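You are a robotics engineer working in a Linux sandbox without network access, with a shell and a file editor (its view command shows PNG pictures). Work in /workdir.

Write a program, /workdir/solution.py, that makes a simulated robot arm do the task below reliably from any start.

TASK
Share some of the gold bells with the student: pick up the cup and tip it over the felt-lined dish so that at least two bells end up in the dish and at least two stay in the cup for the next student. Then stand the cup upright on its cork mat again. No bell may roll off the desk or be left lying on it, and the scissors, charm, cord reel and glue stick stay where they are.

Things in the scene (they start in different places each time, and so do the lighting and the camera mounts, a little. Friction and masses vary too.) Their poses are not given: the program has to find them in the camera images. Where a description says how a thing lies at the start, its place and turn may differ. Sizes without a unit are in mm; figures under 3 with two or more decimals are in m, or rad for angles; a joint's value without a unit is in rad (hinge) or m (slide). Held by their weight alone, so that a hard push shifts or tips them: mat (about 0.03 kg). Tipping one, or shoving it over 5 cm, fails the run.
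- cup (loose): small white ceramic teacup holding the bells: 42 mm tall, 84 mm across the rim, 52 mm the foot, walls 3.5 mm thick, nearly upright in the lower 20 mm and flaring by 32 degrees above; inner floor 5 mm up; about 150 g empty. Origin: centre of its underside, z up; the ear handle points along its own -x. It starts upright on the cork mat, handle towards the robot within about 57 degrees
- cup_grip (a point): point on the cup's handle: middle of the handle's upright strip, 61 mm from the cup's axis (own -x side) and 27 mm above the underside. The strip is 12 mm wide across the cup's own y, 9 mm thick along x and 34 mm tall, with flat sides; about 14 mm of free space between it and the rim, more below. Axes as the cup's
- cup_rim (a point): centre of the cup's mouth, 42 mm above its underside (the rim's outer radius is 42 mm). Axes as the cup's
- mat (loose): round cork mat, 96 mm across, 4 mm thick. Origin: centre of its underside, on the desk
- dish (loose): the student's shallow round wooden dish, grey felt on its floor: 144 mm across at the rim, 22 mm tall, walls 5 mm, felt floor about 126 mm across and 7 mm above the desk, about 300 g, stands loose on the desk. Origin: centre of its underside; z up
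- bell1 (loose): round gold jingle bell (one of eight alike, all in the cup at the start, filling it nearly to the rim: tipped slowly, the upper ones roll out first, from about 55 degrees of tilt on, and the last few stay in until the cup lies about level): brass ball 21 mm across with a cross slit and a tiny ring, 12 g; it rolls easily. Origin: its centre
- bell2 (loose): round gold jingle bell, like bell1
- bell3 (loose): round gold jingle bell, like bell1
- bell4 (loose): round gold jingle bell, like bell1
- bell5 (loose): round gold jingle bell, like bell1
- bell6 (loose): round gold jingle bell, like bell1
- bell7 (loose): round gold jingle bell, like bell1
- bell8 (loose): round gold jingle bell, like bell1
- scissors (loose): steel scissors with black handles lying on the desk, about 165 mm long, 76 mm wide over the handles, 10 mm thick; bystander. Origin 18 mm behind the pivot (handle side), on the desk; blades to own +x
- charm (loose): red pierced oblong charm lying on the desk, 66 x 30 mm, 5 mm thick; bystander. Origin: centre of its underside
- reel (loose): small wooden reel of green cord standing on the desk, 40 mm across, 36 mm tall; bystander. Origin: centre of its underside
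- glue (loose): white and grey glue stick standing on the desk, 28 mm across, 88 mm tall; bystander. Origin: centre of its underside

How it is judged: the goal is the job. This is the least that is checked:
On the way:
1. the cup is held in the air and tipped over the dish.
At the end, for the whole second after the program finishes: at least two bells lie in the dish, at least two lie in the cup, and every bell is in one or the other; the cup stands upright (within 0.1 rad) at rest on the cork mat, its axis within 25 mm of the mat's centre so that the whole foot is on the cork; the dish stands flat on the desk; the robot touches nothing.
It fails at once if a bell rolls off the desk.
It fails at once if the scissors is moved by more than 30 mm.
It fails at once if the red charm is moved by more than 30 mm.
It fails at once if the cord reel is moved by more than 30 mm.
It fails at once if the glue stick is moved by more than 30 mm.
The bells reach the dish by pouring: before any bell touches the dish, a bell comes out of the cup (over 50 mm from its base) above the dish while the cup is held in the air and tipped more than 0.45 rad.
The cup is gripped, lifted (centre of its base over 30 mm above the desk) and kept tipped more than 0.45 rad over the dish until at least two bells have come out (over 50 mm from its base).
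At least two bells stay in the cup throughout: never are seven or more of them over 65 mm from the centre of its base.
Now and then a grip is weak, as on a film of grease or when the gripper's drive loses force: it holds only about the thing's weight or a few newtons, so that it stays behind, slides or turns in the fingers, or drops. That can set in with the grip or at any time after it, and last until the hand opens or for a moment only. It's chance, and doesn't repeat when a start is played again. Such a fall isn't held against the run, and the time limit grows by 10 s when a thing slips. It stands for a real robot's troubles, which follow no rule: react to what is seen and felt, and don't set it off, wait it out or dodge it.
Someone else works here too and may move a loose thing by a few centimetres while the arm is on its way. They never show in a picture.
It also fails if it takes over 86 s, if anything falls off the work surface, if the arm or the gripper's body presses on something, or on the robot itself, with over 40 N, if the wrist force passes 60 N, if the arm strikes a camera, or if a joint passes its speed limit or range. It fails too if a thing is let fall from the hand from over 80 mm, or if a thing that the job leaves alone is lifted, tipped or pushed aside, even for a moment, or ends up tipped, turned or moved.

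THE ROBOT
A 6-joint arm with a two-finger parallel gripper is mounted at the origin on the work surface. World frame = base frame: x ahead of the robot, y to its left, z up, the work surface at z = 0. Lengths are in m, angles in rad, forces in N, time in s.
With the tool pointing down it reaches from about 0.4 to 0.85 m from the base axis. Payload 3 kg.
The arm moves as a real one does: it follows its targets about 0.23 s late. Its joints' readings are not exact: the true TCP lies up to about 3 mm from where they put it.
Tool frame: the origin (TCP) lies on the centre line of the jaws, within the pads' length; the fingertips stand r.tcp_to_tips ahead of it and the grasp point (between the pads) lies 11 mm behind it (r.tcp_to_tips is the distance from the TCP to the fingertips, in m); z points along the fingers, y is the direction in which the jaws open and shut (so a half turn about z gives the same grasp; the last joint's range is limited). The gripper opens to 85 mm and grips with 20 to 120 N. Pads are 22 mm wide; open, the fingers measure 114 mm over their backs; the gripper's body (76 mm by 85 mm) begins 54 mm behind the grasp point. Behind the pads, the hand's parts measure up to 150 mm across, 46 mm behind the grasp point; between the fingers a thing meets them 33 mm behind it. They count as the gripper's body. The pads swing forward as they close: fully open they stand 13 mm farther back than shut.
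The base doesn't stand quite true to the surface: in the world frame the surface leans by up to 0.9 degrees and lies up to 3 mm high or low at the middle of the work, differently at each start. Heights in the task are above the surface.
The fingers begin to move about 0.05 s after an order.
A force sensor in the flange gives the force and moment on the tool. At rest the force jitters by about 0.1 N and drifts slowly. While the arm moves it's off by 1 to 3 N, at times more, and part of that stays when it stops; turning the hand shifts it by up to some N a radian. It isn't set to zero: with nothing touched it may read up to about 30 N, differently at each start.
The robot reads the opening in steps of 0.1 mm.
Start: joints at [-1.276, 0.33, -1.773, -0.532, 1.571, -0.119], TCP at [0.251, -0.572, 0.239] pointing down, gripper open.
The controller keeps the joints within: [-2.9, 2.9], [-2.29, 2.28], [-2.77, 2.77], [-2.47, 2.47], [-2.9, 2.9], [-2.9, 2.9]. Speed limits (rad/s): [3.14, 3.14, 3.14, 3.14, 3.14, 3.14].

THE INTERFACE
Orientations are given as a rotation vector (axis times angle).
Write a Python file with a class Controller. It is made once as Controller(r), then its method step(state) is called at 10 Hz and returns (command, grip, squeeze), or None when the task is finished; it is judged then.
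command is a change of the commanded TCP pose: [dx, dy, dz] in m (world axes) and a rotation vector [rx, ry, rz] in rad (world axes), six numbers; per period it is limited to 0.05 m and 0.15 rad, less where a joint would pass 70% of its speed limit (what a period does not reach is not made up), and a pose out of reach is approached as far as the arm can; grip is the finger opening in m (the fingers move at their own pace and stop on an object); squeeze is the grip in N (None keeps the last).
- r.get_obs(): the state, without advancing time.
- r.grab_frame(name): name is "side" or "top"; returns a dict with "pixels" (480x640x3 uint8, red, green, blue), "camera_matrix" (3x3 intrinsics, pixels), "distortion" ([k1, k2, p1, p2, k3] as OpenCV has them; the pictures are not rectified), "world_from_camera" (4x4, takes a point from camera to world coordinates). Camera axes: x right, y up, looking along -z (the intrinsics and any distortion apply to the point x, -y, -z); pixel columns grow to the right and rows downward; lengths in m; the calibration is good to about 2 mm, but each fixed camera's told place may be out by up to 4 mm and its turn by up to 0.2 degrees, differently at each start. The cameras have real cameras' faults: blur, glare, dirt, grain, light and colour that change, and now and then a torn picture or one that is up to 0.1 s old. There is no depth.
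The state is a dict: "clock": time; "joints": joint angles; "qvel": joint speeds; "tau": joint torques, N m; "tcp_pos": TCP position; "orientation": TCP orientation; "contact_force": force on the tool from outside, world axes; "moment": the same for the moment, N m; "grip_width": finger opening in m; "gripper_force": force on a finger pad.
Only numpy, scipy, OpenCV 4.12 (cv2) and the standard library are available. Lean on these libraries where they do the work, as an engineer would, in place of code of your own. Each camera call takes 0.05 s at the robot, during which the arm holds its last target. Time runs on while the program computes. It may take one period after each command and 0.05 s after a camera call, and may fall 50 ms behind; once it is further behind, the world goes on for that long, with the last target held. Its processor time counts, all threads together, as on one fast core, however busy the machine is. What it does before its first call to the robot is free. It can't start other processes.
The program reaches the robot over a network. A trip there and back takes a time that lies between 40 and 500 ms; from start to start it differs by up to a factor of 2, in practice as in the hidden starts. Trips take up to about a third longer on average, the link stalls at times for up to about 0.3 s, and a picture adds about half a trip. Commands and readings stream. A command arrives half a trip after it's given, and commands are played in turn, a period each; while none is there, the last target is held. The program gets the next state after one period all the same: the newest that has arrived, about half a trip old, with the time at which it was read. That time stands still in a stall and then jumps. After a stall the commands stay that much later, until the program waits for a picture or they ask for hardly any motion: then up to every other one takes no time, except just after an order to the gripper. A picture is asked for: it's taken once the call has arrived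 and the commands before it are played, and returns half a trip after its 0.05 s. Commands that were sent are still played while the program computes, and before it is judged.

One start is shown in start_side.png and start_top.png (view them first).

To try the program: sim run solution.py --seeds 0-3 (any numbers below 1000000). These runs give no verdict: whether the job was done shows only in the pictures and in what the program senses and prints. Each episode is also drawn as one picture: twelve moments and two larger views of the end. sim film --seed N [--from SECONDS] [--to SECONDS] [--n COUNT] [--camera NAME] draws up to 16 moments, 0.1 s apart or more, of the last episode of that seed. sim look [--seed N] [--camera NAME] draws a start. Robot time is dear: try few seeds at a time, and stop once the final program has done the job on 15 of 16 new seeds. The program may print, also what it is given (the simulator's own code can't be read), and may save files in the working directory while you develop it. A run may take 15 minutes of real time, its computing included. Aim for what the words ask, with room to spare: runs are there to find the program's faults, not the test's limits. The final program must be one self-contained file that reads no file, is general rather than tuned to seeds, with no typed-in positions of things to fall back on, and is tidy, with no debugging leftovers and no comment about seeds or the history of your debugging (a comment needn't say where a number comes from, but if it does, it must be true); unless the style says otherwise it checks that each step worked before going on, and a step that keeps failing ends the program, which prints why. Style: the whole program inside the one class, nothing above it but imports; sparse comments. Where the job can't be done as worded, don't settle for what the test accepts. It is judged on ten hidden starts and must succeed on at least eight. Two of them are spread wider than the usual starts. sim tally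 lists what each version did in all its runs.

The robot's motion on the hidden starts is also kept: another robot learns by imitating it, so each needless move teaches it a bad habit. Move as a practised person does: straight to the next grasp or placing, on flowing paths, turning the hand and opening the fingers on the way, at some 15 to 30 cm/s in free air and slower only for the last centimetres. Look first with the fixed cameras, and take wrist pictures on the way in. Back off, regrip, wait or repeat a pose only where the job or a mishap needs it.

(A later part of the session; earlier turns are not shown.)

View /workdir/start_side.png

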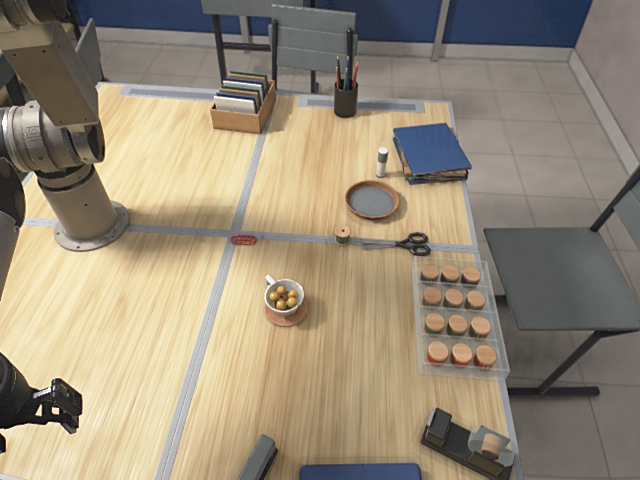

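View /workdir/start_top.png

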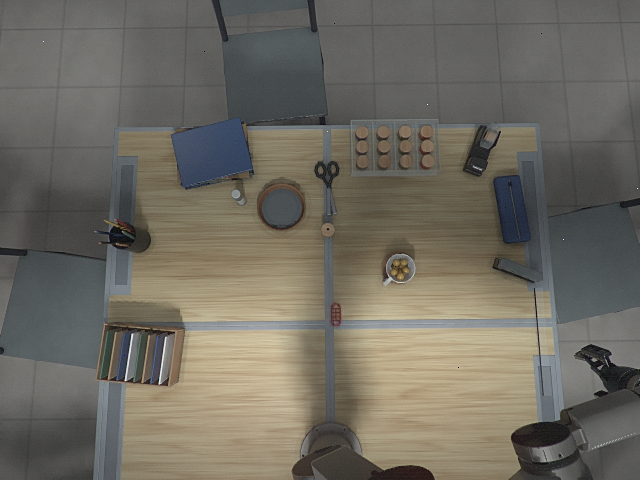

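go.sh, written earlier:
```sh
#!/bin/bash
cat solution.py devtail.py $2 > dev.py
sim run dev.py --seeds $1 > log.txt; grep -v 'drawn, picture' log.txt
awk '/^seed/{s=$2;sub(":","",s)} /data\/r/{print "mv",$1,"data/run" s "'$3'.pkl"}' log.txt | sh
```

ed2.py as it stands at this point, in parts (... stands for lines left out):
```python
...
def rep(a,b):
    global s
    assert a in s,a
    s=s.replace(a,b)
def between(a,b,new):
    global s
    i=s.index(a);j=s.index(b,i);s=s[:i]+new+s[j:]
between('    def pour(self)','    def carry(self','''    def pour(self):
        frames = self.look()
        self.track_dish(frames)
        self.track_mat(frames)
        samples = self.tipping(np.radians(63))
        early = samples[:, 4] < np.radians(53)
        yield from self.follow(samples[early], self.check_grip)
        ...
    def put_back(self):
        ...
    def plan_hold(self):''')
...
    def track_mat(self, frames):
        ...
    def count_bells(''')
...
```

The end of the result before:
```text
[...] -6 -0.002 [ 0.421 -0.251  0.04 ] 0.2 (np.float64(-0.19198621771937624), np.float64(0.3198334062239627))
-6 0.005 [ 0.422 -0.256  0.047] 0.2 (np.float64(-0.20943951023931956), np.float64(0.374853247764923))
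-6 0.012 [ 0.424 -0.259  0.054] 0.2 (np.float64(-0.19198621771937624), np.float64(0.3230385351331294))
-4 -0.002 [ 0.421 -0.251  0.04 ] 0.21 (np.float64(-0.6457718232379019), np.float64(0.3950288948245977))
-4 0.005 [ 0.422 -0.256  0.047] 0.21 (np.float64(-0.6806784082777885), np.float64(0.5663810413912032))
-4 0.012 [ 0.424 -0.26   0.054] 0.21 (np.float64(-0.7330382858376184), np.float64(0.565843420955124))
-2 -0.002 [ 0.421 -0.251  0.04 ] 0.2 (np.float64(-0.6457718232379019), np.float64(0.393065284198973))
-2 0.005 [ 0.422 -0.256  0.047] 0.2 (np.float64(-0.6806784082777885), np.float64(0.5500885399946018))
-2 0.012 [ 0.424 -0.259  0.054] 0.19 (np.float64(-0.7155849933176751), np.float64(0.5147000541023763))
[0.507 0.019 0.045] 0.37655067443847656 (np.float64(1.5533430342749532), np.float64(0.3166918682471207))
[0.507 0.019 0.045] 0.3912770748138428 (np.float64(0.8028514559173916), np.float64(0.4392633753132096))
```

```bash
cd /workdir && cat -n solution.py
```

```bash
cd /workdir && cat go.sh inj.tpl fin.py; ls
```

```text
     1	import cv2
     2	import numpy as np
     3	from scipy.interpolate import BSpline
     4	from scipy.spatial.distance import cdist
     5	from scipy.spatial.transform import Rotation
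     6	
     7	
     8	class Controller:
     9	    """Takes the cup by its handle, pours the upper bells into the dish and stands the cup back.
    10	
    11	    Motion is planned in cup poses [x, y, z, heading, tilt]; the hand holds the handle leaning back by self.pitch.
    12	    """
    13	
    14	    class Failure(Exception):
    15	        """Ends the program."""
    16	
    17	    class Mishap(Exception):
    18	        """Calls for a new grip."""
    19	
    20	    GRIP_POINT = np.array([-0.060, 0, 0.033])
    21	    CUP_HEIGHT, CUP_RADIUS, CUP_FLOOR, FOOT_RADIUS = 0.042, 0.042, 0.005, 0.026
    22	    MAT_HEIGHT, DISH_HEIGHT, FELT_HEIGHT, BELL_RADIUS = 0.004, 0.022, 0.007, 0.0105
    23	    CARRY_HEIGHT, POUR_CLEARANCE = 0.050, 0.035
    24	    WIDE, OPEN, EASED, SQUEEZE = 0.046, 0.036, 0.0116, 80.0
    25	    BELLS, UPPER_BELLS = 8, 5
    26	    FIRST_COUNT_TILT, POUR_TILT = np.radians([53, 63])
    27	    POUR_TILTS = np.radians([0, 25, 63, 75])
    28	    WORK_CENTRE, WORK_HALF = np.array([0.58, 0, 0]), (0.28, 0.52)
    29	
    30	    SHOULDER, SIDE_OFFSET, UPPER_ARM, FOREARM, WRIST, TOOL = 0.2755, 0.0742, 0.3619, 0.3148, 0.232, 0.2189
    31	    HAND_MOMENT = 0.8
    32	    JOINT_LOW = np.array([-2.9, -2.29, -2.77, -2.47, 0.35, -2.9])
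    33	    JOINT_HIGH = np.array([2.9, 2.28, -0.45, 2.47, 2.8, 2.9])
    34	
    35	    # Round templates: (inner radius, outer radius, weights of brightness, yellowness and redness).
    36	    RIM = ((0.034, 0.037, (-0.5, 0, 0)), (0.038, 0.042, (1, -1.5, 0)), (0.043, 0.047, (-0.5, 1.5, 0)))
    37	    BELL = ((0, 0.009, (0, 1, -1)), (0.013, 0.018, (0, -1, 1)))
    38	    DISH = ((0, 0.045, (0, -0.3, -0.5)), (0.066, 0.072, (0, 0.3, 2.5)), (0.075, 0.082, (0, 0, -2)))
    39	
    40	    def __init__(self, r):
    41	        cv2.setNumThreads(1)
    42	        self.r = r
    43	        self.job = self.run()
    44	        self.state = None
    45	        self.target = None
    46	        self.grip = self.OPEN
    47	        self.pitch = self.higher = 0.0
    48	        self.tipped = self.poured = False
    49	        self.jostled = self.bumped = self.wary = False
    50	
    51	    def step(self, state):
    52	        self.state = state
    53	        if self.target is None:
    54	            self.target = self.measured()
    55	        try:
    56	            return next(self.job, None)
    57	        except self.Failure as why:
    58	            print("Stopped:", why)
    59	            return None
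    60	
    61	    # ---- the job
    62	
    63	    def run(self):
    64	        self.survey()
    65	        for _ in range(5):
    66	            try:
    67	                yield from self.pick_up()
    68	                if not self.poured:
    69	                    yield from self.carry(self.timed(self.route(self.pouring(self.heading, [0.0])[0])))
    70	                    yield from self.pour()
    71	                yield from self.put_back()
    72	            except self.Mishap as why:
    73	                print("Letting go to grip anew:", why)
    74	                yield from self.recover()
    75	            yield from self.let_go()
    76	            frames = yield from self.find_cup()
    77	            self.track_mat(frames)
    78	            if self.tipped and self.track_dish(frames):
    79	                self.poured = max(self.count_in_dish(frame, self.cup) for frame in frames) >= 2
    80	            if self.poured and np.linalg.norm((self.cup[:3] - self.mat)[:2]) < 0.018:
    81	                break
    82	        else:
    83	            raise self.Failure("five grips did not get the bells shared and the cup back on its mat")
    84	        yield from self.account_for_bells(frames)
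    85	
    86	    def pick_up(self):
    87	        for _ in range(4):
    88	            self.plan_hold()
    89	            samples = self.timed(self.approach(self.cup))
    90	            near = np.linalg.norm(samples[:, :3] - self.cup[:3], axis=1) < 0.07
    91	            yield from self.follow(samples[~near])
    92	            if not self.track_cup(self.look(), 0.075)[0]:
    93	                break
    94	        else:
    95	            raise self.Failure("the cup doesn't keep its place")
    96	        self.rest_force = np.array(self.state["contact_force"])
    97	        yield from self.follow(samples[near], self.check_free)
    98	        if not (yield from self.settle(self.check_free)):
    99	            raise self.Mishap("the hand did not get to the handle")
   100	        for _ in range(3):
   101	            self.watch_load(self.moment(), 0.07)
   102	            self.grip = 0.0
   103	            yield from self.wait(lambda: self.state["grip_width"] < 0.014, 12)
   104	            firm = yield from self.wait(lambda: self.state["gripper_force"] > 0.7 * self.SQUEEZE, 4)
   105	            if firm or not self.holding():
   106	                break
   107	            print("The grip is weak; closing again.")
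   108	            yield from self.open_hand()
   109	        self.check_grip()
   110	
   111	    def carry(self, samples):
   112	        def check():
   113	            self.check_grip()
   114	            self.check_load()
   115	        yield from self.follow(samples, check)
   116	
   117	    def pour(self):
   118	        for _ in range(3):
   119	            frames = self.look()
   120	            if self.track_dish(frames):
   121	                break
   122	        else:
   123	            yield from self.put_back()
   124	            yield from self.let_go()
   125	            raise self.Failure("the dish can't be seen under the cup")
   126	        self.track_mat(frames)
   127	        self.watch_load(self.moment() - self.cup_moment(), 0.13)
   128	        planned = self.pouring(self.heading, self.POUR_TILTS)
   129	        if self.strain(planned) + self.crowding(planned) > 0.6:
   130	            self.heading = self.best_heading(self.heading)[1]
   131	
   132	        samples = self.tipping(self.POUR_TILT)
   133	        early = samples[:, 4] < self.FIRST_COUNT_TILT
   134	        self.tipped = True
   135	        yield from self.follow(samples[early], self.check_grip)
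   136	        if self.count_in_dish(self.r.grab_frame("side"), self.pose()) < 3:
   137	            yield from self.follow(samples[~early], self.check_grip)
   138	        for enough in (3, 3, 2, 0):
   139	            yield from self.wait(self.check_grip, 2)
   140	            if not enough or self.count_in_dish(self.r.grab_frame("side"), self.pose()) >= enough:
   141	                break
   142	            yield from self.follow(self.tipping(self.pose()[4] + np.radians(4)), self.check_grip)
   143	        self.poured = True
   144	        yield from self.follow(self.tipping(0.0), self.check_grip)
   145	
   146	    def put_back(self):
   147	        goal = self.placing()
   148	        samples = self.timed(self.route(goal, land=True))
   149	        near = np.linalg.norm(samples[:, :3] - goal[:3], axis=1) < 0.03
   150	        yield from self.carry(samples[~near])
   151	        yield from self.set_down(samples[near])
   152	
   153	    def set_down(self, samples):
   154	        """Lowers the cup. An early touch eases the grip, so that a leaning cup levels itself."""
   155	        self.cup, self.rest_force = samples[-1].copy(), np.array(self.state["contact_force"])
   156	        for pose in [*samples, *8 * [samples[-1]]]:
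   157	            yield self.command(pose)
   158	            now = self.pose(self.measured())
   159	            gap, force = np.linalg.norm(now[:3] - self.cup[:3]), self.pressing()
   160	            if force > 18 or (force > 6 and gap < 0.007) or not self.holding():
   161	                yield self.command(now)
   162	                break
   163	            if gap < 0.004:
   164	                break
   165	            if force > 6:
   166	                self.grip = self.EASED
   167	
   168	    def open_hand(self):
   169	        self.grip = self.OPEN
   170	        yield from self.wait(lambda: self.state["grip_width"] > 0.025, 10)
   171	
   172	    def let_go(self):
   173	        yield from self.open_hand()
   174	        start = self.pose()
   175	        back = self.backwards(start)
   176	        ways = [self.spline([start, start + 0.04 * back, start + 0.08 * back + self.outwards(start, shift)],
   177	                            [0.1, 0.15, 0.2]) for shift in (0, 0.03)]
   178	        yield from self.follow(self.timed(min(ways, key=self.strain)))
   179	
   180	    def recover(self):
   181	        """Stops, and stands a cup that still hangs in the fingers on what is under it."""
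   182	        now, self.jostled = self.pose(self.measured()), True
   183	        if self.grip == self.OPEN:
   184	            self.bumped = self.wary = True
   185	            yield from self.follow(np.linspace(self.pose(), now + 0.005 * self.backwards(now), 3)[1:])
   186	            return
   187	        yield from self.follow(np.linspace(self.pose(), (self.pose() + now) / 2, 3)[1:])
   188	        if self.holding():
   189	            self.grip = self.EASED
   190	            yield self.command()
   191	        if self.pose()[4] > 0.1:
   192	            yield from self.follow(self.tipping(0.0))
   193	        if self.dish_distances(self.pose())[0] < 0.15:
   194	            self.track_dish(self.look())
   195	        self.cup = self.footing(self.pose())
   196	        self.wary = np.linalg.norm((self.cup[:3] - self.mat)[:2]) > 0.02
   197	        if self.holding():
   198	            while self.strain(self.cup[None]) > 0.6 and self.pitch > -0.1:
   199	                self.pitch -= 0.06
   200	            start = self.pose()
   201	            over = np.r_[self.cup[:2], start[2], self.cup[3:]]
   202	            yield from self.set_down(self.timed(self.spline([start, over, self.cup], [0.1, 0.06, 0.03])))
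   203	
   204	    def footing(self, pose):
   205	        """The nearest pose in which the cup can stand level: on the mat, in the empty dish, or on the desk."""
   206	        place = np.r_[pose[:2], 0, pose[3], 0]
   207	        ahead = np.array([np.cos(pose[3]), np.sin(pose[3])])
   208	        from_mat, from_dish = (pose[:2] - centre[:2] + 1e-9 for centre in (self.mat, self.dish))
   209	        to_mat, to_dish = np.linalg.norm(from_mat), np.linalg.norm(from_dish)
   210	        if to_mat < 0.078:
   211	            place[:2] = self.mat[:2] + from_mat * min(1, 0.012 / to_mat)
   212	        elif to_dish < 0.085 and not self.tipped:
   213	            place[:2] = self.dish[:2] + 0.02 * ahead
   214	        else:
   215	            way = -ahead if to_dish < 0.075 else from_dish / to_dish  # pulled backwards, the foot rides over the wall
   216	            while min(self.dish_distances(place)) < 0.115:
   217	                place[:2] += 0.004 * way
   218	        place[2] = self.ground_height(place)
   219	        return place
   220	
   221	    def ground_height(self, pose):
   222	        if np.linalg.norm(pose[:2] - self.mat[:2]) < 0.045:
   223	            return self.mat[2] + self.MAT_HEIGHT
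   224	        if np.linalg.norm(pose[:2] - self.dish[:2]) < 0.045:
   225	            return self.dish[2] + self.FELT_HEIGHT
   226	        return self.desk_height(pose)
   227	
   228	    def dish_distances(self, pose):
   229	        """From the dish's axis to the cup and to its handle."""
   230	        handle = pose[:3] + Rotation.from_euler("Z", pose[3]).apply(self.GRIP_POINT)
   231	        return cdist([pose[:2], handle[:2]], [self.dish[:2]])[:, 0]
   232	
   233	    def find_cup(self):
   234	        for _ in range(3):
   235	            frames = self.look()
   236	            moved, seen = self.track_cup(frames, 0.25 if self.jostled else 0.06)
   237	            if moved:
   238	                self.cup[2] = self.ground_height(self.cup)
   239	            if seen:
   240	                return frames
   241	            yield from self.clear_view()
   242	        raise self.Failure("the cup can't be seen standing upright")
   243	
   244	    def clear_view(self):
   245	        start = self.pose()
   246	        aside = start + [0, 0, 0.06, -0.25, 0]
   247	        aside[:3] = Rotation.from_euler("Z", -0.25).apply(aside[:3])
   248	        aside += self.outwards(aside, 0.03)
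   249	        yield from self.follow(self.timed(self.spline([start, start + [0, 0, 0.06, 0, 0], aside], [0.2] * 3)))
   250	        yield from self.settle()
   251	
   252	    def account_for_bells(self, frames):
   253	        looked_again = False
   254	        for _ in range(7):
   255	            shared = max(self.count_in_dish(frame, self.cup) for frame in frames)
   256	            kept = max(self.count_in_cup(frame) for frame in frames)
   257	            all_poured = shared >= self.UPPER_BELLS
   258	            stray = self.find_stray(frames) if self.jostled or not all_poured else None
   259	            if stray is not None:
   260	                print("Fetching a bell from the desk.")
   261	                yield from self.fetch(self.bell_grasp(frames[0], stray))
   262	            elif all_poured or shared + kept >= self.BELLS:
   263	                break
   264	            elif not looked_again:
   265	                looked_again = True
   266	                yield from self.clear_view()
   267	            else:
   268	                print("Not every bell is seen in the cup or the dish, but none is seen on the desk.")
   269	                break
   270	            frames = self.look()
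   271	        else:
   272	            raise self.Failure("a bell is still lying on the desk")
   273	        if shared < 2 or kept < 2:
   274	            raise self.Failure(f"only {shared} bells are seen in the dish and {kept} in the cup")
   275	        print(f"The cup is back on its mat; {shared} bells are seen in the dish and {kept} in the cup.")
   276	
   277	    def fetch(self, grasp):
   278	        self.grip, self.wary = self.WIDE, True
   279	        samples = self.timed(self.approach(grasp))
   280	        near = np.linalg.norm(samples[:, :3] - grasp[:3], axis=1) < 0.05
   281	        yield from self.follow(samples[~near])
   282	        self.rest_force = np.array(self.state["contact_force"])
   283	        for pose in [*samples[near], *3 * [grasp]]:
   284	            yield self.command(pose)
   285	            if self.pressing() > 7:
   286	                yield self.command(self.pose(self.measured()) + [0, 0, 0.002, 0, 0])
   287	                break
   288	        self.grip = 0.0
   289	        yield from self.wait(lambda: self.state["gripper_force"] > 0.4 * self.SQUEEZE, 9)
   290	        if abs(self.state["grip_width"] - 2 * self.BELL_RADIUS) < 0.005:
   291	            over_felt = self.pinch(self.dish + [0, 0, self.FELT_HEIGHT + 0.018], np.arctan2(self.dish[1], self.dish[0]))
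< truncated lines 292-554 >
...mera"])[:3] * [[1], [-1], [-1]]
   555	        corner = centre - res * (nx * axes[:, 0] + ny * axes[:, 1])
   556	        plane = np.c_[camera[:, :3] @ axes[:, :2] * res, camera @ np.r_[corner, 1]]
   557	        maps = cv2.initUndistortRectifyMap(frame["camera_matrix"], frame["distortion"], np.linalg.inv(plane),
   558	                                           np.eye(3), (2 * nx + 1, 2 * ny + 1), cv2.CV_32FC1)
   559	        pixels = cv2.remap(frame["pixels"], *maps, cv2.INTER_LINEAR, borderMode=cv2.BORDER_REPLICATE)
   560	        mix = np.array([[1 / 3, 1 / 3, 1 / 3], [0.5, 0.5, -1], [1, -1, 0]])
   561	        return cv2.transform(np.log(pixels.astype(np.float32) + 10), mix)
   562	
   563	    @staticmethod
   564	    def ring(inner, outer, res, size=None):
   565	        n = round((size or outer + res) / res)
   566	        radius = np.hypot(*np.mgrid[-n:n + 1, -n:n + 1])
   567	        cover = np.clip(outer / res - radius + 0.5, 0, 1) - (inner > 0) * np.clip(inner / res - radius + 0.5, 0, 1)
   568	        return (cover / cover.sum()).astype(np.float32)
   569	
   570	    def band(self, image, inner, outer, res):
   571	        return cv2.filter2D(image, -1, self.ring(inner, outer, res))
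   572	
   573	    @staticmethod
   574	    def peak(scores, centre, res):
   575	        _, best, _, place = cv2.minMaxLoc(scores)
   576	        return centre + np.r_[(np.array(place) - np.array(scores.shape[::-1]) // 2) * res, 0], best
   577	
   578	    def match(self, frame, bands, centre, reach, res):
   579	        size = res * np.ceil(bands[-1][1] / res + 1)
   580	        template = sum(self.ring(a, b, res, size)[..., None] * np.float32(weights) for a, b, weights in bands)
   581	        image = self.view(frame, centre, size + reach, res)
   582	        image -= np.median(image[::4, ::4], axis=(0, 1))
   583	        yellowest = 0.6 if bands is self.BELL else 0.05
   584	        image = np.clip(image, np.float32([-0.7, -0.6, -0.3]), np.float32([0.7, yellowest, 0.3]))
   585	        return cv2.matchTemplate(image, template, cv2.TM_CCORR)
   586	
   587	    def track_dish(self, frames):
   588	        reach = 0.2 if self.jostled else 0.09
   589	        scores = sum(self.match(frame, self.DISH, self.dish + bias + [0, 0, self.DISH_HEIGHT], reach, 0.002)
   590	                     for frame, bias in zip(frames, self.dish_bias))
   591	        place, score = self.peak(scores, self.dish, 0.002)
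   592	        seen = score > (0.25 if np.linalg.norm(place - self.dish) < 0.05 else 0.45)
   593	        if seen:
   594	            self.dish = place
   595	        return seen
   596	
   597	    def track_mat(self, frames):
   598	        """Scores the share of the mat's outline that shows as an edge from wood to cork."""
   599	        res, n, scores = 0.002, 26, 0
   600	        inward = -np.dstack(np.mgrid[-n:n + 1, -n:n + 1][::-1]) * res / 0.048
   601	        template = np.float32(self.ring(0.046, 0.050, res, n * res)[..., None] * inward)
   602	        for frame, bias in zip(frames, self.bias):
   603	            image = self.view(frame, self.mat + bias + [0, 0, self.MAT_HEIGHT], n * res + 0.06, res)
   604	            bright, yellow, red = cv2.split(cv2.GaussianBlur(image, (0, 0), 1))
   605	            warm = (yellow > np.percentile(yellow, 70) - 0.15) & (bright > np.percentile(bright, 70) - 0.9)
   606	            slope = np.dstack(np.gradient(3 * red - 0.4 * bright)[::-1])
   607	            slope *= (cv2.erode(np.uint8(warm), None) / (np.linalg.norm(slope, axis=2) + 0.015))[..., None]
   608	            scores += np.maximum(cv2.matchTemplate(slope, template, cv2.TM_CCORR), 0) ** 2
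   609	        far, far_score = self.peak(np.sqrt(scores), self.mat, res)
   610	        near, near_score = self.peak(np.sqrt(scores[21:-21, 21:-21]), self.mat, res)
   611	        if far_score > max(0.62, 1.5 * near_score):
   612	            self.mat = far
   613	        elif near_score > 0.6:
   614	            self.mat = near
   615	
   616	    def triangulate(self, frames, bands, centre, reach=0.026):
   617	        """The centre of a round edge from both cameras, and where each one puts it at that height."""
   618	        rows, values, rays = [[[0, 0, 0.7]]], [[0.7 * centre[2]]], []
   619	        for frame in frames:
   620	            seen = self.peak(self.match(frame, bands, centre, reach, 0.001), centre, 0.001)[0]
   621	            ray = seen - frame["world_from_camera"][:3, 3]
   622	            rows.append(np.eye(3) - np.outer(ray, ray) / (ray @ ray))
   623	            values.append(rows[-1] @ seen)
   624	            rays.append((seen, ray))
   625	        point = np.linalg.lstsq(np.vstack(rows), np.concatenate(values), rcond=None)[0]
   626	        return point, [seen + ray * (point[2] - seen[2]) / ray[2] - point for seen, ray in rays]
   627	
   628	    def handle_scores(self, frame, rim):
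   629	        """How well a white bar fits outside the rim, for each whole degree of the cup's heading."""
   630	        white = self.view(frame, rim, 0.07, 0.001) @ np.float32([0.5, -1, -1])
   631	        polar = cv2.warpPolar(white, (70, 360), (70, 70), 70, cv2.INTER_LINEAR)
   632	        degrees = np.arange(360)
   633	
   634	        def strip(offsets):
   635	            return np.mean([np.interp(degrees + 180 + np.degrees(np.arcsin(y / r)), degrees, polar[:, r], period=360)
   636	                            for r in range(47, 65, 3) for y in offsets], axis=0)
   637	
   638	        return 2 * strip((-4.5, -1.5, 1.5, 4.5)) - strip((-11, -8.5)) - strip((8.5, 11))
   639	
   640	    def cup_heading(self, frames, rim, around, span):
   641	        scores = sum(weight * self.handle_scores(frame, rim + bias)
   642	                     for frame, bias, weight in zip(frames, self.bias, (1, 0.5)))
   643	        degrees = np.arange(-span, span + 1) + round(np.degrees(around))
   644	        scores = scores[degrees % 360]
   645	        return np.radians(degrees[scores.argmax()]), scores.max()
   646	
   647	    def cup_map(self, frame, centre, res):
   648	        """High where gold lies inside a white ring."""
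   649	        yellow = self.view(frame, centre, self.WORK_HALF, res)[..., 1]
   650	        china = self.band(yellow, 0.034, 0.041, res)
   651	        return np.minimum(self.band(yellow, 0.008, 0.027, res) - china,
   652	                          2 * (self.band(yellow, 0.046, 0.056, res) - china))
   653	
   654	    def dish_map(self, frame, centre, res):
   655	        """High where grey lies inside a reddish ring."""
   656	        _, yellow, red = cv2.split(self.view(frame, centre, self.WORK_HALF, res))
   657	        warm = yellow + 2 * red
   658	        return np.minimum(self.band(warm, 0.063, 0.072, res) - self.band(warm, 0, 0.055, res),
   659	                          4 * (self.band(red, 0.063, 0.072, res) - self.band(red, 0.078, 0.088, res)))
   660	
   661	    def search(self, frames, scoring, height):
   662	        """The best place on the desk; the slanted side view may put it some way off."""
   663	        res, centre = 0.004, self.WORK_CENTRE + [0, 0, height]
   664	        top, side = (scoring(frame, centre, res) for frame in frames)
   665	        return self.peak(top + cv2.dilate(side, np.ones((11, 5))), centre, res)
   666	
   667	    def survey(self):
   668	        for _ in range(3):
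   669	            frames = self.look()
   670	            rim, cup_score = self.search(frames, self.cup_map, self.MAT_HEIGHT + self.CUP_HEIGHT)
   671	            edge, dish_score = self.search(frames, self.dish_map, self.DISH_HEIGHT)
   672	            if cup_score > 0.3 and dish_score > 0.4:
   673	                break
   674	        else:
   675	            raise self.Failure("the cup and the dish can't both be seen")
   676	        rim, self.bias = self.triangulate(frames, self.RIM, rim)
   677	        heading = self.cup_heading(frames, rim, np.arctan2(rim[1], rim[0]), 100)[0]
   678	        self.cup = np.r_[rim - [0, 0, self.CUP_HEIGHT], heading, 0]
   679	        self.mat = self.cup[:3] - [0, 0, self.MAT_HEIGHT]
   680	        edge, self.dish_bias = self.triangulate(frames, self.DISH, edge)
   681	        self.dish = edge - [0, 0, self.DISH_HEIGHT]
   682	        self.first_heading = heading
   683	        self.faintest_rim = min(0.25, 0.45 * self.find_rim(frames, 0.003)[1])
   684	        self.side_camera = frames[1]["world_from_camera"][:3, 3]
   685	        self.tall = self.find_tall(frames)
   686	
   687	    def find_tall(self, frames):
   688	        """Spots where both cameras see something other than desk at several heights."""
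   689	        res, odd = 0.005, []
   690	        scale, shift = np.float32([40, 128, 128]), np.float32([0, 64, 64])
   691	        for frame, weight in zip(frames, (0, 0.5)):
   692	            views = np.array([self.view(frame, self.WORK_CENTRE + [0, 0, z], self.WORK_HALF, res)
   693	                              for z in (0.03, 0.05, 0.07)])
   694	            desk = (cv2.medianBlur(np.uint8(np.clip(views[1] * scale + shift, 0, 255)), 41) - shift) / scale
   695	            odd.append(np.min(weight * np.abs(views - desk)[..., 0] - (views - desk)[..., 1], axis=0))
   696	        lines = np.maximum(*(cv2.morphologyEx(odd[0], cv2.MORPH_OPEN, np.ones(k)) for k in ((1, 13), (13, 1))))
   697	        tall = cv2.blur(np.minimum(0.5 * (odd[0] - np.maximum(lines, 0)), odd[1]), (2, 2)) > 0.04
   698	        spots = self.WORK_CENTRE[:2] + (np.argwhere(tall.T) - np.array(tall.T.shape) // 2) * res
   699	        return spots[(cdist(spots, [self.cup[:2], self.dish[:2]]) > 0.08).all(axis=1)]
   700	
   701	    def find_rim(self, frames, reach):
   702	        rim = self.cup[:3] + [0, 0, self.CUP_HEIGHT]
   703	        scores = sum(np.maximum(self.match(frame, self.RIM, rim + bias, reach, 0.0015), 0) ** 2
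   704	                     for frame, bias in zip(frames, self.bias))
   705	        return self.peak(np.sqrt(scores), rim, 0.0015)
   706	
   707	    def track_cup(self, frames, reach):
   708	        """Looks for the standing cup near its last place: (has it moved, was it seen)."""
   709	        rim = self.cup[:3] + [0, 0, self.CUP_HEIGHT]
   710	        found, score = self.find_rim(frames, reach)
   711	        if score < self.faintest_rim:
   712	            return False, False
   713	        shifted = np.linalg.norm(found - rim) > 0.004
   714	        heading, clearness = self.cup_heading(frames, found, self.cup[3], 45)
   715	        if clearness < (0.55 if shifted else 0.8):  # the hand hides the handle
   716	            heading = self.cup[3]
   717	        if not shifted and abs(heading - self.cup[3]) < 0.12:
   718	            return False, True
   719	        self.cup = np.r_[found - [0, 0, self.CUP_HEIGHT], heading, 0]
   720	        return True, True
   721	
   722	    def find_stray(self, frames):
   723	        """The desk under a small gold spot that both cameras see outside cup and dish, or None."""
   724	        res, centre = 0.003, self.WORK_CENTRE + [0, 0, self.desk_height(self.WORK_CENTRE) + self.BELL_RADIUS]
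   725	        spots = []
   726	        for frame, bias in zip(frames, self.bias):
   727	            bright, yellow, red = cv2.split(self.view(frame, centre + bias, (0.36, 0.6), res))
   728	            gold = cv2.blur(yellow - red, (3, 3))
   729	            broad = cv2.morphologyEx(gold, cv2.MORPH_OPEN, cv2.getStructuringElement(cv2.MORPH_ELLIPSE, (17, 17)))
   730	            spot = (gold - np.maximum(broad, np.median(gold))) * (bright > np.median(bright) - 0.7)
   731	            spots.append(cv2.erode(spot, None))
   732	        scores = np.minimum(spots[0], cv2.dilate(spots[1], np.ones((7, 5))))
   733	        for thing, radius in ((self.cup, 0.055), (self.dish, 0.075)):
   734	            pixel = (thing[:2] - centre[:2]) / res + np.array(scores.shape[::-1]) // 2
   735	            cv2.circle(scores, np.round(pixel).astype(int).tolist(), round(radius / res), 0, -1)
   736	        place, score = self.peak(scores, centre, res)
   737	        if score < 0.09:
   738	            return None
   739	        return self.triangulate(frames, self.BELL, place, 0.014)[0] * [1, 1, 0] + [0, 0, self.desk_height(place)]
   740	
   741	    def bell_grasp(self, frame, ground):
   742	        """A pinch whose fingers come down on the barest desk."""
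   743	        self.pitch, self.higher, options = 0.0, 0.0, []
   744	        desk = np.median(self.view(frame, ground, 0.1, 0.005), axis=(0, 1))
   745	        for turn in np.radians([0, 30, -30, 60, -60, 90]):
   746	            pose = self.pinch(ground, np.arctan2(ground[1], ground[0]) + turn)
   747	            axes = Rotation.from_euler("Z", pose[3]).as_matrix()
   748	            odd = np.abs(self.view(frame, ground, (0.016, 0.044), 0.002, axes) - desk).sum(axis=2)
   749	            options.append((odd[:14].mean() + odd[-14:].mean() + 0.03 * abs(turn), pose))
   750	        return min(options, key=lambda option: option[0])[1]
   751	
   752	    def count_in_cup(self, frame):
   753	        return self.count_bells(frame, self.cup[:3] + [0, 0, self.CUP_FLOOR], 0.022, 0.13)
   754	
   755	    def count_in_dish(self, frame, cup):
   756	        mouth = cup[:3] + Rotation.from_euler("ZY", cup[3:]).apply([0, 0, 0.8 * self.CUP_HEIGHT])
   757	        return self.count_bells(frame, self.dish + [0, 0, self.FELT_HEIGHT], 0.06, 0.18, mouth)
   758	
   759	    def count_bells(self, frame, floor, reach, faintest, mouth=None):
   760	        """Bells on a round floor, leaving out what is seen of a cup with its mouth in the way."""
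   761	        res, centre = 0.002, floor + [0, 0, self.BELL_RADIUS]
   762	        bright, yellow, red = cv2.split(self.view(frame, centre, 0.07, res))
   763	        offsets = np.dstack([*np.meshgrid(*2 * [np.arange(-35, 36) * res]), np.zeros((71, 71))])
   764	        radius = np.linalg.norm(offsets, axis=2)
   765	        darkest = max(np.percentile(bright[radius < reach], 80) - 0.7,
   766	                      np.log(np.percentile(frame["pixels"][::8, ::8], 75) + 10) - 1.2)
   767	        lit = cv2.blur(bright, (5, 5)) > darkest
   768	        if lit[radius < reach].mean() < 0.4:
   769	            return 0
   770	        gold = yellow - 1.5 * red
   771	        gold = np.minimum(gold - np.percentile(gold[(radius < 0.05) & lit], 30), 0.6) * lit
   772	        scores = self.band(gold, 0, 0.008, res) * (radius < reach)
   773	        sight = frame["world_from_camera"][:3, 3] - centre
   774	        sight /= np.linalg.norm(sight)
   775	
   776	        def hide(offset, size):
   777	            scores[np.linalg.norm(np.cross(offsets - offset, sight), axis=2) < size] = 0
   778	
   779	        if mouth is not None:
   780	            hide(mouth - centre, 0.036)
   781	        count = 0
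   782	        while scores.max() > faintest:
   783	            hide(offsets.reshape(-1, 3)[scores.argmax()], 0.016)
   784	            count += 1
   785	        return count if count <= self.BELLS else 0
```

```text
#!/bin/bash
cat solution.py devtail.py $2 > dev.py
sim run dev.py --seeds $1 > log.txt; grep -v 'drawn, picture' log.txt
awk '/^seed/{s=$2;sub(":","",s)} /data\/r/{print "mv",$1,"data/run" s "'$3'.pkl"}' log.txt | sh

_B2 = Controller
class Controller(_B2):
    CUPS={209:(.557,-.108),0:(.495,.264),1:(.453,-.248),2:(.599,.055),3:(.567,-.272),4:(.495,.168),5:(.543,-.16),6:(.47,.132),7:(.491,-.23),8:(.568,.195),9:(.617,-.236),10:(.587,.227),11:(.591,.063)}
    CFG=__CFG__   # seed: (tag, periods into it, duration, hide force reading, width)
    on=None; n=0; done=False; cfg=None
    def step(s, st):
        if s.on is not None and s.cfg[3] and st['grip_width']>.007: st=dict(st,gripper_force=78.)
        return super().step(st)
    def inject(s,c,st):
        if c is None: return c
        if s.cfg is None: s.cfg=s.CFG[min(s.CUPS,key=lambda k:np.linalg.norm(s.cup[:2]-s.CUPS[k]))]
        if not s.done and s.on is None and s.tag.startswith(s.cfg[0]):
            s.n+=1
            if s.n>s.cfg[1]: s.on=0; print('  INJECT',s.cfg,round(st['clock'],1),s.pose().round(3))
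        if s.on is not None:
            s.on+=1
            if c[1]>.02 or s.on>s.cfg[2]: s.on=None; s.done=True
            else: return c[0],s.cfg[4],c[2]
        return c
from ld import *
import cv2
from vis import rectify
rows=[]
for s in sys.argv[1:]:
    L=load(s);E=[e for e in L if e[0]=='frame'][-2:];info=L[-1][-1];row=[]
    for k in('dish','mat'):
        for e in E:
            im=rectify(e[3],info[k]+[0,0,.01],.09,.001)[::-1,:,::-1].copy();cv2.putText(im,s,(2,12),0,.45,(0,0,255));row.append(im)
    rows.append(np.hstack(row))
cv2.imwrite('pics/z.png',np.vstack([np.hstack(rows[i:i+2]) for i in range(0,len(rows),2)]))
cnt.py
data
det.py
det2.py
dev.py
devtail.py
ed1.py
ed10.py
ed11.py
ed12.py
ed13.py
ed14.py
ed2.py
ed3.py
ed4.py
ed5.py
ed6.py
ed7.py
ed8.py
ed9.py
f1.txt
f2.txt
fin.py
fr.py
fr2.py
go.sh
inj.py
inj.tpl
kin.py
ld.py
lg.py
log.txt
mo.py
mo2.py
mont.py
mt.py
ob.py
off.py
pics
pl.py
probe.py
proto.py
proto2.py
solution.py
st.py
start_side.png
start_top.png
sv.py
sv2.py
tr.py
vis.py
vis2.py
zoom.py
```

```bash
cd /workdir && sed -n 291,556p solution.py
```

```text
            over_felt = self.pinch(self.dish + [0, 0, self.FELT_HEIGHT + 0.018], np.arctan2(self.dish[1], self.dish[0]))
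            yield from self.follow(self.timed(self.route(over_felt, land=True)))
            yield from self.settle()
        yield from self.let_go()
        yield from self.clear_view()

    # ---- touch

    def measured(self):
        return np.array(self.state["tcp_pos"]), Rotation.from_rotvec(self.state["orientation"])

    def moment(self):
        """The level part of the moment at the wrist, less that of the hand's own weight."""
        fingers = self.measured()[1].apply([0, 0, 1.0])
        return (self.state["moment"] - self.HAND_MOMENT * np.cross(fingers, [0, 0, -1]))[:2]

    def cup_moment(self):
        """What the weight of the upright cup adds to the moment at the wrist."""
        heading = self.pose(self.measured())[3]
        weight = 1.8 if self.poured else 2.4
        return weight * (0.06 + 0.2 * np.sin(self.pitch)) * np.array([-np.sin(heading), np.cos(heading)])

    def pressing(self):
        return np.linalg.norm(self.state["contact_force"] - self.rest_force)

    def holding(self):
        return 0.007 < self.state["grip_width"] < 0.014 and self.state["gripper_force"] > 0.3

    def check_free(self):
        if self.pressing() > 9:
            raise self.Mishap("the fingers ran into something")

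    def check_grip(self):
        if not self.holding():
            raise self.Mishap("the handle is not between the fingers")
        if self.state["gripper_force"] < 0.4 * self.SQUEEZE:
            raise self.Mishap("the grip is weak")

    def watch_load(self, unloaded, doubt):
        self.unloaded, self.doubt, self.moments = unloaded, doubt, {}

    def check_load(self):
        """The sensor's zero drifts, so this looks for a weight that is missing at first, then for steps."""
        pose = self.pose(self.measured())
        if pose[4] > 0.02 or pose[2] < self.cup[2] + 0.005:
            return
        self.moments[self.state["clock"]] = np.r_[self.moment() - self.cup_moment(), self.state["joints"][5]]
        moments, wrist = np.hsplit(np.array(list(self.moments.values())), [2])
        if len(moments) == 2:
            expected = np.linalg.norm(self.cup_moment())
            missing = (self.unloaded - moments) @ self.cup_moment() / expected
            if missing.min() > max(0.5 * expected, self.doubt):
                raise self.Mishap("the hand doesn't carry the cup's weight")
        if len(moments) >= 5:
            drift = 0.2 * cdist(wrist[-5:-3], wrist[-2:])
            if (cdist(moments[-5:-3], moments[-2:]) - drift).min() > 0.125:
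                raise self.Mishap("the cup has turned in the fingers")

    # ---- motion

    def hand(self, poses):
        poses = np.asarray(poses)
        cup = Rotation.from_euler("ZY", poses[..., 3:5])
        hand = cup * Rotation.from_euler("YX", [-self.pitch, np.pi])
        return poses[..., :3] + cup.apply(self.GRIP_POINT + [0, 0, self.higher]) + hand.apply([0, 0, 0.011]), hand

    def pose(self, hand=None):
        position, rotation = hand or self.target
        heading, lean, _ = rotation.as_euler("ZYX")
        pose = np.array([0, 0, 0, heading, lean + self.pitch])
        pose[:3] = position - self.hand(pose)[0]
        return pose

    def backwards(self, pose):
        return np.r_[self.hand(pose)[1].apply([0, 0, -1.0]), 0, 0]

    @staticmethod
    def outwards(pose, distance):
        return np.r_[distance * pose[:2] / np.linalg.norm(pose[:2]), 0, 0, 0]

    def desk_height(self, place):
        known = np.array([self.mat, self.dish])
        return np.average(known[:, 2], weights=1 / (np.linalg.norm(known[:, :2] - place[:2], axis=1) + 0.01))

    def joints(self, poses):
        position, rotation = self.hand(poses)
        x, y, z = (position - rotation.apply([0, 0, self.TOOL])).T
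        out = np.sqrt(np.maximum(x * x + y * y - self.SIDE_OFFSET ** 2, 1e-9))
        q1 = np.arctan2(y, x) - np.arctan2(self.SIDE_OFFSET, out)
        local = Rotation.from_euler("Z", -q1[:, None]) * rotation * Rotation.from_euler("X", np.pi)
        dip, roll, spin = local.as_euler("YXZ").T
        u, w = out - self.WRIST * np.cos(dip), z + self.WRIST * np.sin(dip) - self.SHOULDER
        a, b = self.UPPER_ARM, self.FOREARM
        bend = np.arccos(np.clip((u * u + w * w - a * a - b * b) / (2 * a * b), -1, 1))
        q2 = np.arctan2(u, w) - np.arctan2(b * np.sin(bend), a + b * np.cos(bend))
        return np.c_[q1, q2, -bend, dip + np.pi / 2 - q2 - bend, roll + np.pi / 2, -spin]

    def strain(self, poses):
        """Zero while every joint keeps well inside its range, 1 at a limit."""
        q = self.joints(poses)
        return max(0.0, 1 - min((q - self.JOINT_LOW).min(), (self.JOINT_HIGH - q).min()) / 0.15)

    def crowding(self, poses):
        """Zero while cup and fingers keep clear of tall things, over 0.5 where they would touch."""
        low = poses[poses[:, 2] < 0.11]
        if not len(low) or not len(self.tall):
            return 0.0
        cup = Rotation.from_euler("ZY", low[:, 3:5])
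        parts = np.vstack([low[:, :3] + cup.apply([0, 0, self.CUP_HEIGHT]), self.hand(low)[0]])
        closeness = np.maximum(0, (0.085 - cdist(parts[:, :2], self.tall).min(axis=1)) / 0.035)
        return 0.5 * closeness.max() + closeness.mean()

    def blocking(self, pose):
        """How much of the side camera's view of the poured bells the cup and hand take at this pose."""
        position, rotation = self.hand(pose)
        parts = np.vstack([pose[:3], position - np.outer([0, 0.07, 0.14, 0.21, 0.28], rotation.apply([0, 0, 1.0]))])
        angles = pose[3] + np.array([-0.8, 0, 0.8])
        bells = self.dish + np.c_[0.045 * np.cos(angles), 0.045 * np.sin(angles), np.full(3, 0.018)]
        sight = (self.side_camera - self.dish) / np.linalg.norm(self.side_camera - self.dish)
        gaps = np.linalg.norm(np.cross(parts[:, None] - bells, sight), axis=2).min(axis=0)
        return np.clip((0.075 - gaps) / 0.035, 0, 1).mean()

    @staticmethod
    def spline(poses, speeds):
        points = np.c_[np.array(poses), speeds]
        degree = min(2, len(points) - 1)
        knots = np.r_[[0] * degree, np.linspace(0, 1, len(points) - degree + 1), [1] * degree]
        return BSpline(knots, points, degree)(np.linspace(0, 1, 60))

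    @staticmethod
    def bowed(start, goal, bow):
        middle = (start + goal) / 2
        across = np.array([start[1] - goal[1], goal[0] - start[0]])
        middle[:2] += bow * across / (np.linalg.norm(across) + 1e-6)
        return middle

    def best_bow(self, build):
        best, least = None, np.inf
        for bow in (0, 0.05, -0.05, 0.1, -0.1, 0.16, -0.16, 0.24, -0.24):
            if abs(bow) >= least:
                break
            path = build(bow)
            cost = abs(bow) + self.strain(path) + self.crowding(path)
            if cost < least:
                best, least = path, cost
        return best

    def approach(self, goal):
        start, back = self.pose(), self.backwards(goal)
        above = goal + np.clip(start[2] - goal[2], 0.07, 0.14) * back
        upright = np.r_[above[:4], start[4]]
        speeds = [0.3, 0.3, 0.15, 0.04, 0.02] if self.wary else [0.3, 0.3, 0.22, 0.1, 0.05]
        return self.best_bow(lambda bow: self.spline(
            [start, self.bowed(start, upright, bow), above, goal + 0.04 * back, goal], speeds))

    def route(self, goal, land=False):
        start = self.pose()
        first, last = start.copy(), goal.copy()
        for end in (first, last):
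            end[2] = max(end[2], self.desk_height(end) + self.CARRY_HEIGHT)
        lead = (last - first) * min(0.3, 0.05 / (np.linalg.norm((last - first)[:2]) + 1e-6))
        head = [(start, 0.06), (first, 0.12), (first + lead, 0.2)] if first[2] > start[2] + 0.015 else [(start, 0.25)]
        tail = [(last - lead, 0.2), (last, 0.1), (goal, 0.03)] if land else [(goal, 0.2)]
        return self.best_bow(lambda bow: self.spline(*zip(*head, (self.bowed(first, last, bow), 0.25), *tail)))

    def pouring(self, heading, tilts):
        """Cup poses that keep the lip low over the middle of the dish."""
        tilts = np.asarray(tilts)
        sin, cos = np.sin(tilts), np.cos(tilts)
        behind = 0.010 + self.CUP_RADIUS * cos + self.CUP_HEIGHT * sin
        lowest = np.maximum(self.FOOT_RADIUS * sin, self.CUP_RADIUS * sin - self.CUP_HEIGHT * cos)
        height = lowest + np.interp(tilts, [0, 0.6], [self.CARRY_HEIGHT, self.POUR_CLEARANCE])
        base = self.dish + np.c_[-behind * np.cos(heading), -behind * np.sin(heading), height]
        return np.c_[base, np.full(len(tilts), heading), tilts]

    def tipping(self, tilt):
        start = self.pose()
        path = self.pouring(self.heading, np.linspace(start[4], tilt, 40))
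        path += np.outer(np.clip(np.linspace(1, -1, 40), 0, 1), start - path[0])
        rate = np.interp(np.degrees(path[:, 4]), [35, 48], [0.8, 0.28]) if tilt > start[4] else 0.9
        return self.timed(np.c_[path, np.full(40, 0.15)], rate)

    def best_heading(self, present):
        """(cost, heading) of the pouring direction that is in reach, clear, near and open to the side camera."""
        options = []
        for heading in np.radians(np.arange(-105, 91, 15)):
            poses = self.pouring(heading, self.POUR_TILTS)
            effort = 0.2 * abs(heading - present) + 0.3 * self.blocking(poses[2])
            options.append((3 * self.strain(poses) + self.crowding(poses) + effort, heading))
        return min(options)

    def plan_hold(self):
        """Leans the hand back as far as the arm's reach allows, and grips high if something lies under the handle."""
        by_wall = abs(self.dish_distances(self.cup)[1] - 0.068) < 0.04
        self.higher = 0.014 if self.bumped or by_wall else 0.0
        options = []
        for self.pitch in np.radians([22, 15, 8, 0, -8]):
            ends = np.array([self.cup, self.cup + 0.08 * self.backwards(self.cup), self.placing()])
            cost = 3 * self.strain(ends) - self.pitch
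            if not options or cost < min(options)[0]:
                effort, heading = (0, None) if self.poured else self.best_heading(self.cup[3])
                options.append((cost + effort, self.pitch, heading))
        _, self.pitch, self.heading = min(options)

    def placing(self):
        """The cup in the middle of its mat, with the handle where it was at the start."""
        return np.r_[self.mat + [0, 0, self.MAT_HEIGHT - 0.001], self.first_heading, 0]

    def pinch(self, ground, heading):
        """The pose that puts the upright hand's fingertips just above a spot."""
        grasp_point = ground + [0, 0, 0.011 + self.r.tcp_to_tips + 0.004]
        return np.r_[grasp_point - Rotation.from_euler("Z", heading).apply(self.GRIP_POINT), heading, 0]

    def timed(self, path, turn_rate=0.9):
        """One pose per period along a path whose last column is its speed."""
        poses = path[:, :5]
        if self.strain(poses) >= 1:
            raise self.Failure("the way leads out of the arm's reach")
        position, rotation = self.hand(poses)
        moved = np.maximum(*(np.linalg.norm(np.diff(p, axis=0), axis=1) for p in (position, poses[:, :3])))
        turned = (rotation[1:] * rotation[:-1].inv()).magnitude() / np.broadcast_to(turn_rate, len(path))[1:]
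        swung = np.abs(np.diff(self.joints(poses), axis=0)).max(axis=1) / 1.7
        times = np.r_[0, np.cumsum(np.max([moved / path[1:, 5], turned, swung], axis=0) + 1e-9)]
        periods = int(np.ceil(times[-1] / 0.1))
        progress = np.cumsum(np.convolve(np.ones(periods), np.ones(4)))
        return np.column_stack([np.interp(progress / progress[-1] * times[-1], times, c) for c in poses.T])

    def command(self, pose=None):
        position, rotation = self.target if pose is None else self.hand(pose)
        change = np.r_[position - self.target[0], (rotation * self.target[1].inv()).as_rotvec()]
        self.target = position, rotation
        return change, self.grip, self.SQUEEZE

    def follow(self, samples, check=lambda: None):
        for pose in samples:
            yield self.command(pose)
            check()

    def wait(self, done, periods):
        for _ in range(periods):
            if done():
                return True
            yield self.command()
        return done()

    def settle(self, check=lambda: None):
        arrived = yield from self.wait(
            lambda: check() or np.linalg.norm(self.measured()[0] - self.target[0]) < 0.004, 14)
        if not arrived:
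            self.target = self.measured()
        return arrived

    # ---- sight

    def look(self):
        frames = [self.r.grab_frame("top"), self.r.grab_frame("side")]
        self.state = self.r.get_obs()
        return frames

    @staticmethod
    def view(frame, centre, half, res, axes=np.eye(3)):
        """Brightness, yellowness and redness of a plane through centre, as seen square on."""
        nx, ny = np.round(np.broadcast_to(half, 2) / res).astype(int)
        camera = np.linalg.inv(frame["world_from_camera"])[:3] * [[1], [-1], [-1]]
        corner = centre - res * (nx * axes[:, 0] + ny * axes[:, 1])
        plane = np.c_[camera[:, :3] @ axes[:, :2] * res, camera @ np.r_[corner, 1]]
```

```bash
cd /workdir && cat > ed15.py <<'EOF'
exec(open('ed2.py').read().split("between('    def pour")[0])
rep("if force > 18 or (force > 6 and gap < 0.007) or not self.holding():","if force > 25 or (force > 6 and gap < 0.007) or self.state[\"grip_width\"] < 0.007:")
rep("""        for _ in range(5):
            try:
""","""        for _ in range(5):
            astray = False
            try:
""")
rep("""                yield from self.recover()
            yield from self.let_go()
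            frames = yield from self.find_cup()
""","""                yield from self.recover()
                astray = self.wary
            yield from self.let_go()
            frames = yield from self.find_cup(astray)
""")
rep("""    def find_cup(self):
        for _ in range(3):
            frames = self.look()
            moved, seen = self.track_cup(frames, 0.25 if self.jostled else 0.06)
            if moved:
                self.cup[2] = self.ground_height(self.cup)
            if seen:
                return frames
""","""    def find_cup(self, astray):
        \"\"\"A cup that went astray may have turned, so its handle has to show as well.\"\"\"
        for attempt in range(3):
            frames = self.look()
            moved, seen = self.track_cup(frames, 0.25 if self.jostled else 0.06)
            if moved:
                self.cup[2] = self.ground_height(self.cup)
            if seen and astray:
                heading, clearness = self.cup_heading(frames, self.cup[:3] + [0, 0, self.CUP_HEIGHT], self.cup[3], 80)
                if clearness > 0.5:
                    self.cup[3] = heading
                seen = clearness > 0.5 or attempt > 0
            if seen:
                return frames
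""")
open('solution.py','w').write(s)
EOF
python3 ed15.py && awk 'length>120' solution.py; sed "s/__CFG__/{10:('carry',14,3,1,.0119),11:('put_back',6,99,0,.0125)}/" inj.tpl > inj.py; ./go.sh 10-11 inj.py i
```

```text
seed 10: ran (37.64 s, 0.3 s of it while the program computed)
  peaks (forces smoothed over 0.04 s; joint_speed as a share of its limit): {'wrist_N': 17.97, 'joint_speed': 0.45}
  printed:
    data/r599_25433.pkl
      INJECT ('carry', 14, 3, 1, 0.0119) 7.1 [0.552 0.052 0.053 0.208 0.   ]
    Letting go to grip anew: the cup has turned in the fingers
    Fetching a bell from the desk.
    The cup is back on its mat; 5 bells are seen in the dish and 4 in the cup.
    {'cup': [0.577, 0.217, 0.007, 0.175, 0.0], 'dish': [0.546, -0.218, 0.001], 'mat': [0.577, 0.217, 0.004], 'pitch': 0.0, 'heading': 0.262}
seed 11: ran (21.62 s, 0.28 s of it while the program computed)
  peaks (forces smoothed over 0.04 s; joint_speed as a share of its limit): {'wrist_N': 4.18, 'joint_speed': 0.28}
  printed:
    data/r600_25433.pkl
      INJECT ('put_back', 6, 99, 0, 0.0125) 13.3 [ 0.479 -0.16   0.048  0.629  0.   ]
    Letting go to grip anew: the handle is not between the fingers
    Stopped: the cup can't be seen standing upright
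    {'cup': [0.322, -0.28, -0.002, 0.637, 0.0], 'dish': [0.422, -0.218, -0.002], 'mat': [0.589, 0.065, -0.001], 'pitch': 0.384, 'heading': 0.785}
2 run
```

View /workdir/pics/film_side_10.png

```bash
cd /workdir && ls -t pics | head; python3 fin.py 10i 11i
```

```text
The path /workdir/pics/film_side_10.png does not exist. Please provide a valid path.
```

```text
film_104_11.png
film_104_10.png
z.png
film_102_11.png
film_102_10.png
film_100_209.png
film_100_11.png
film_98_209.png
film_98_11.png
film_98_1.png
```

View /workdir/pics/film_104_10.png

View /workdir/pics/z.png

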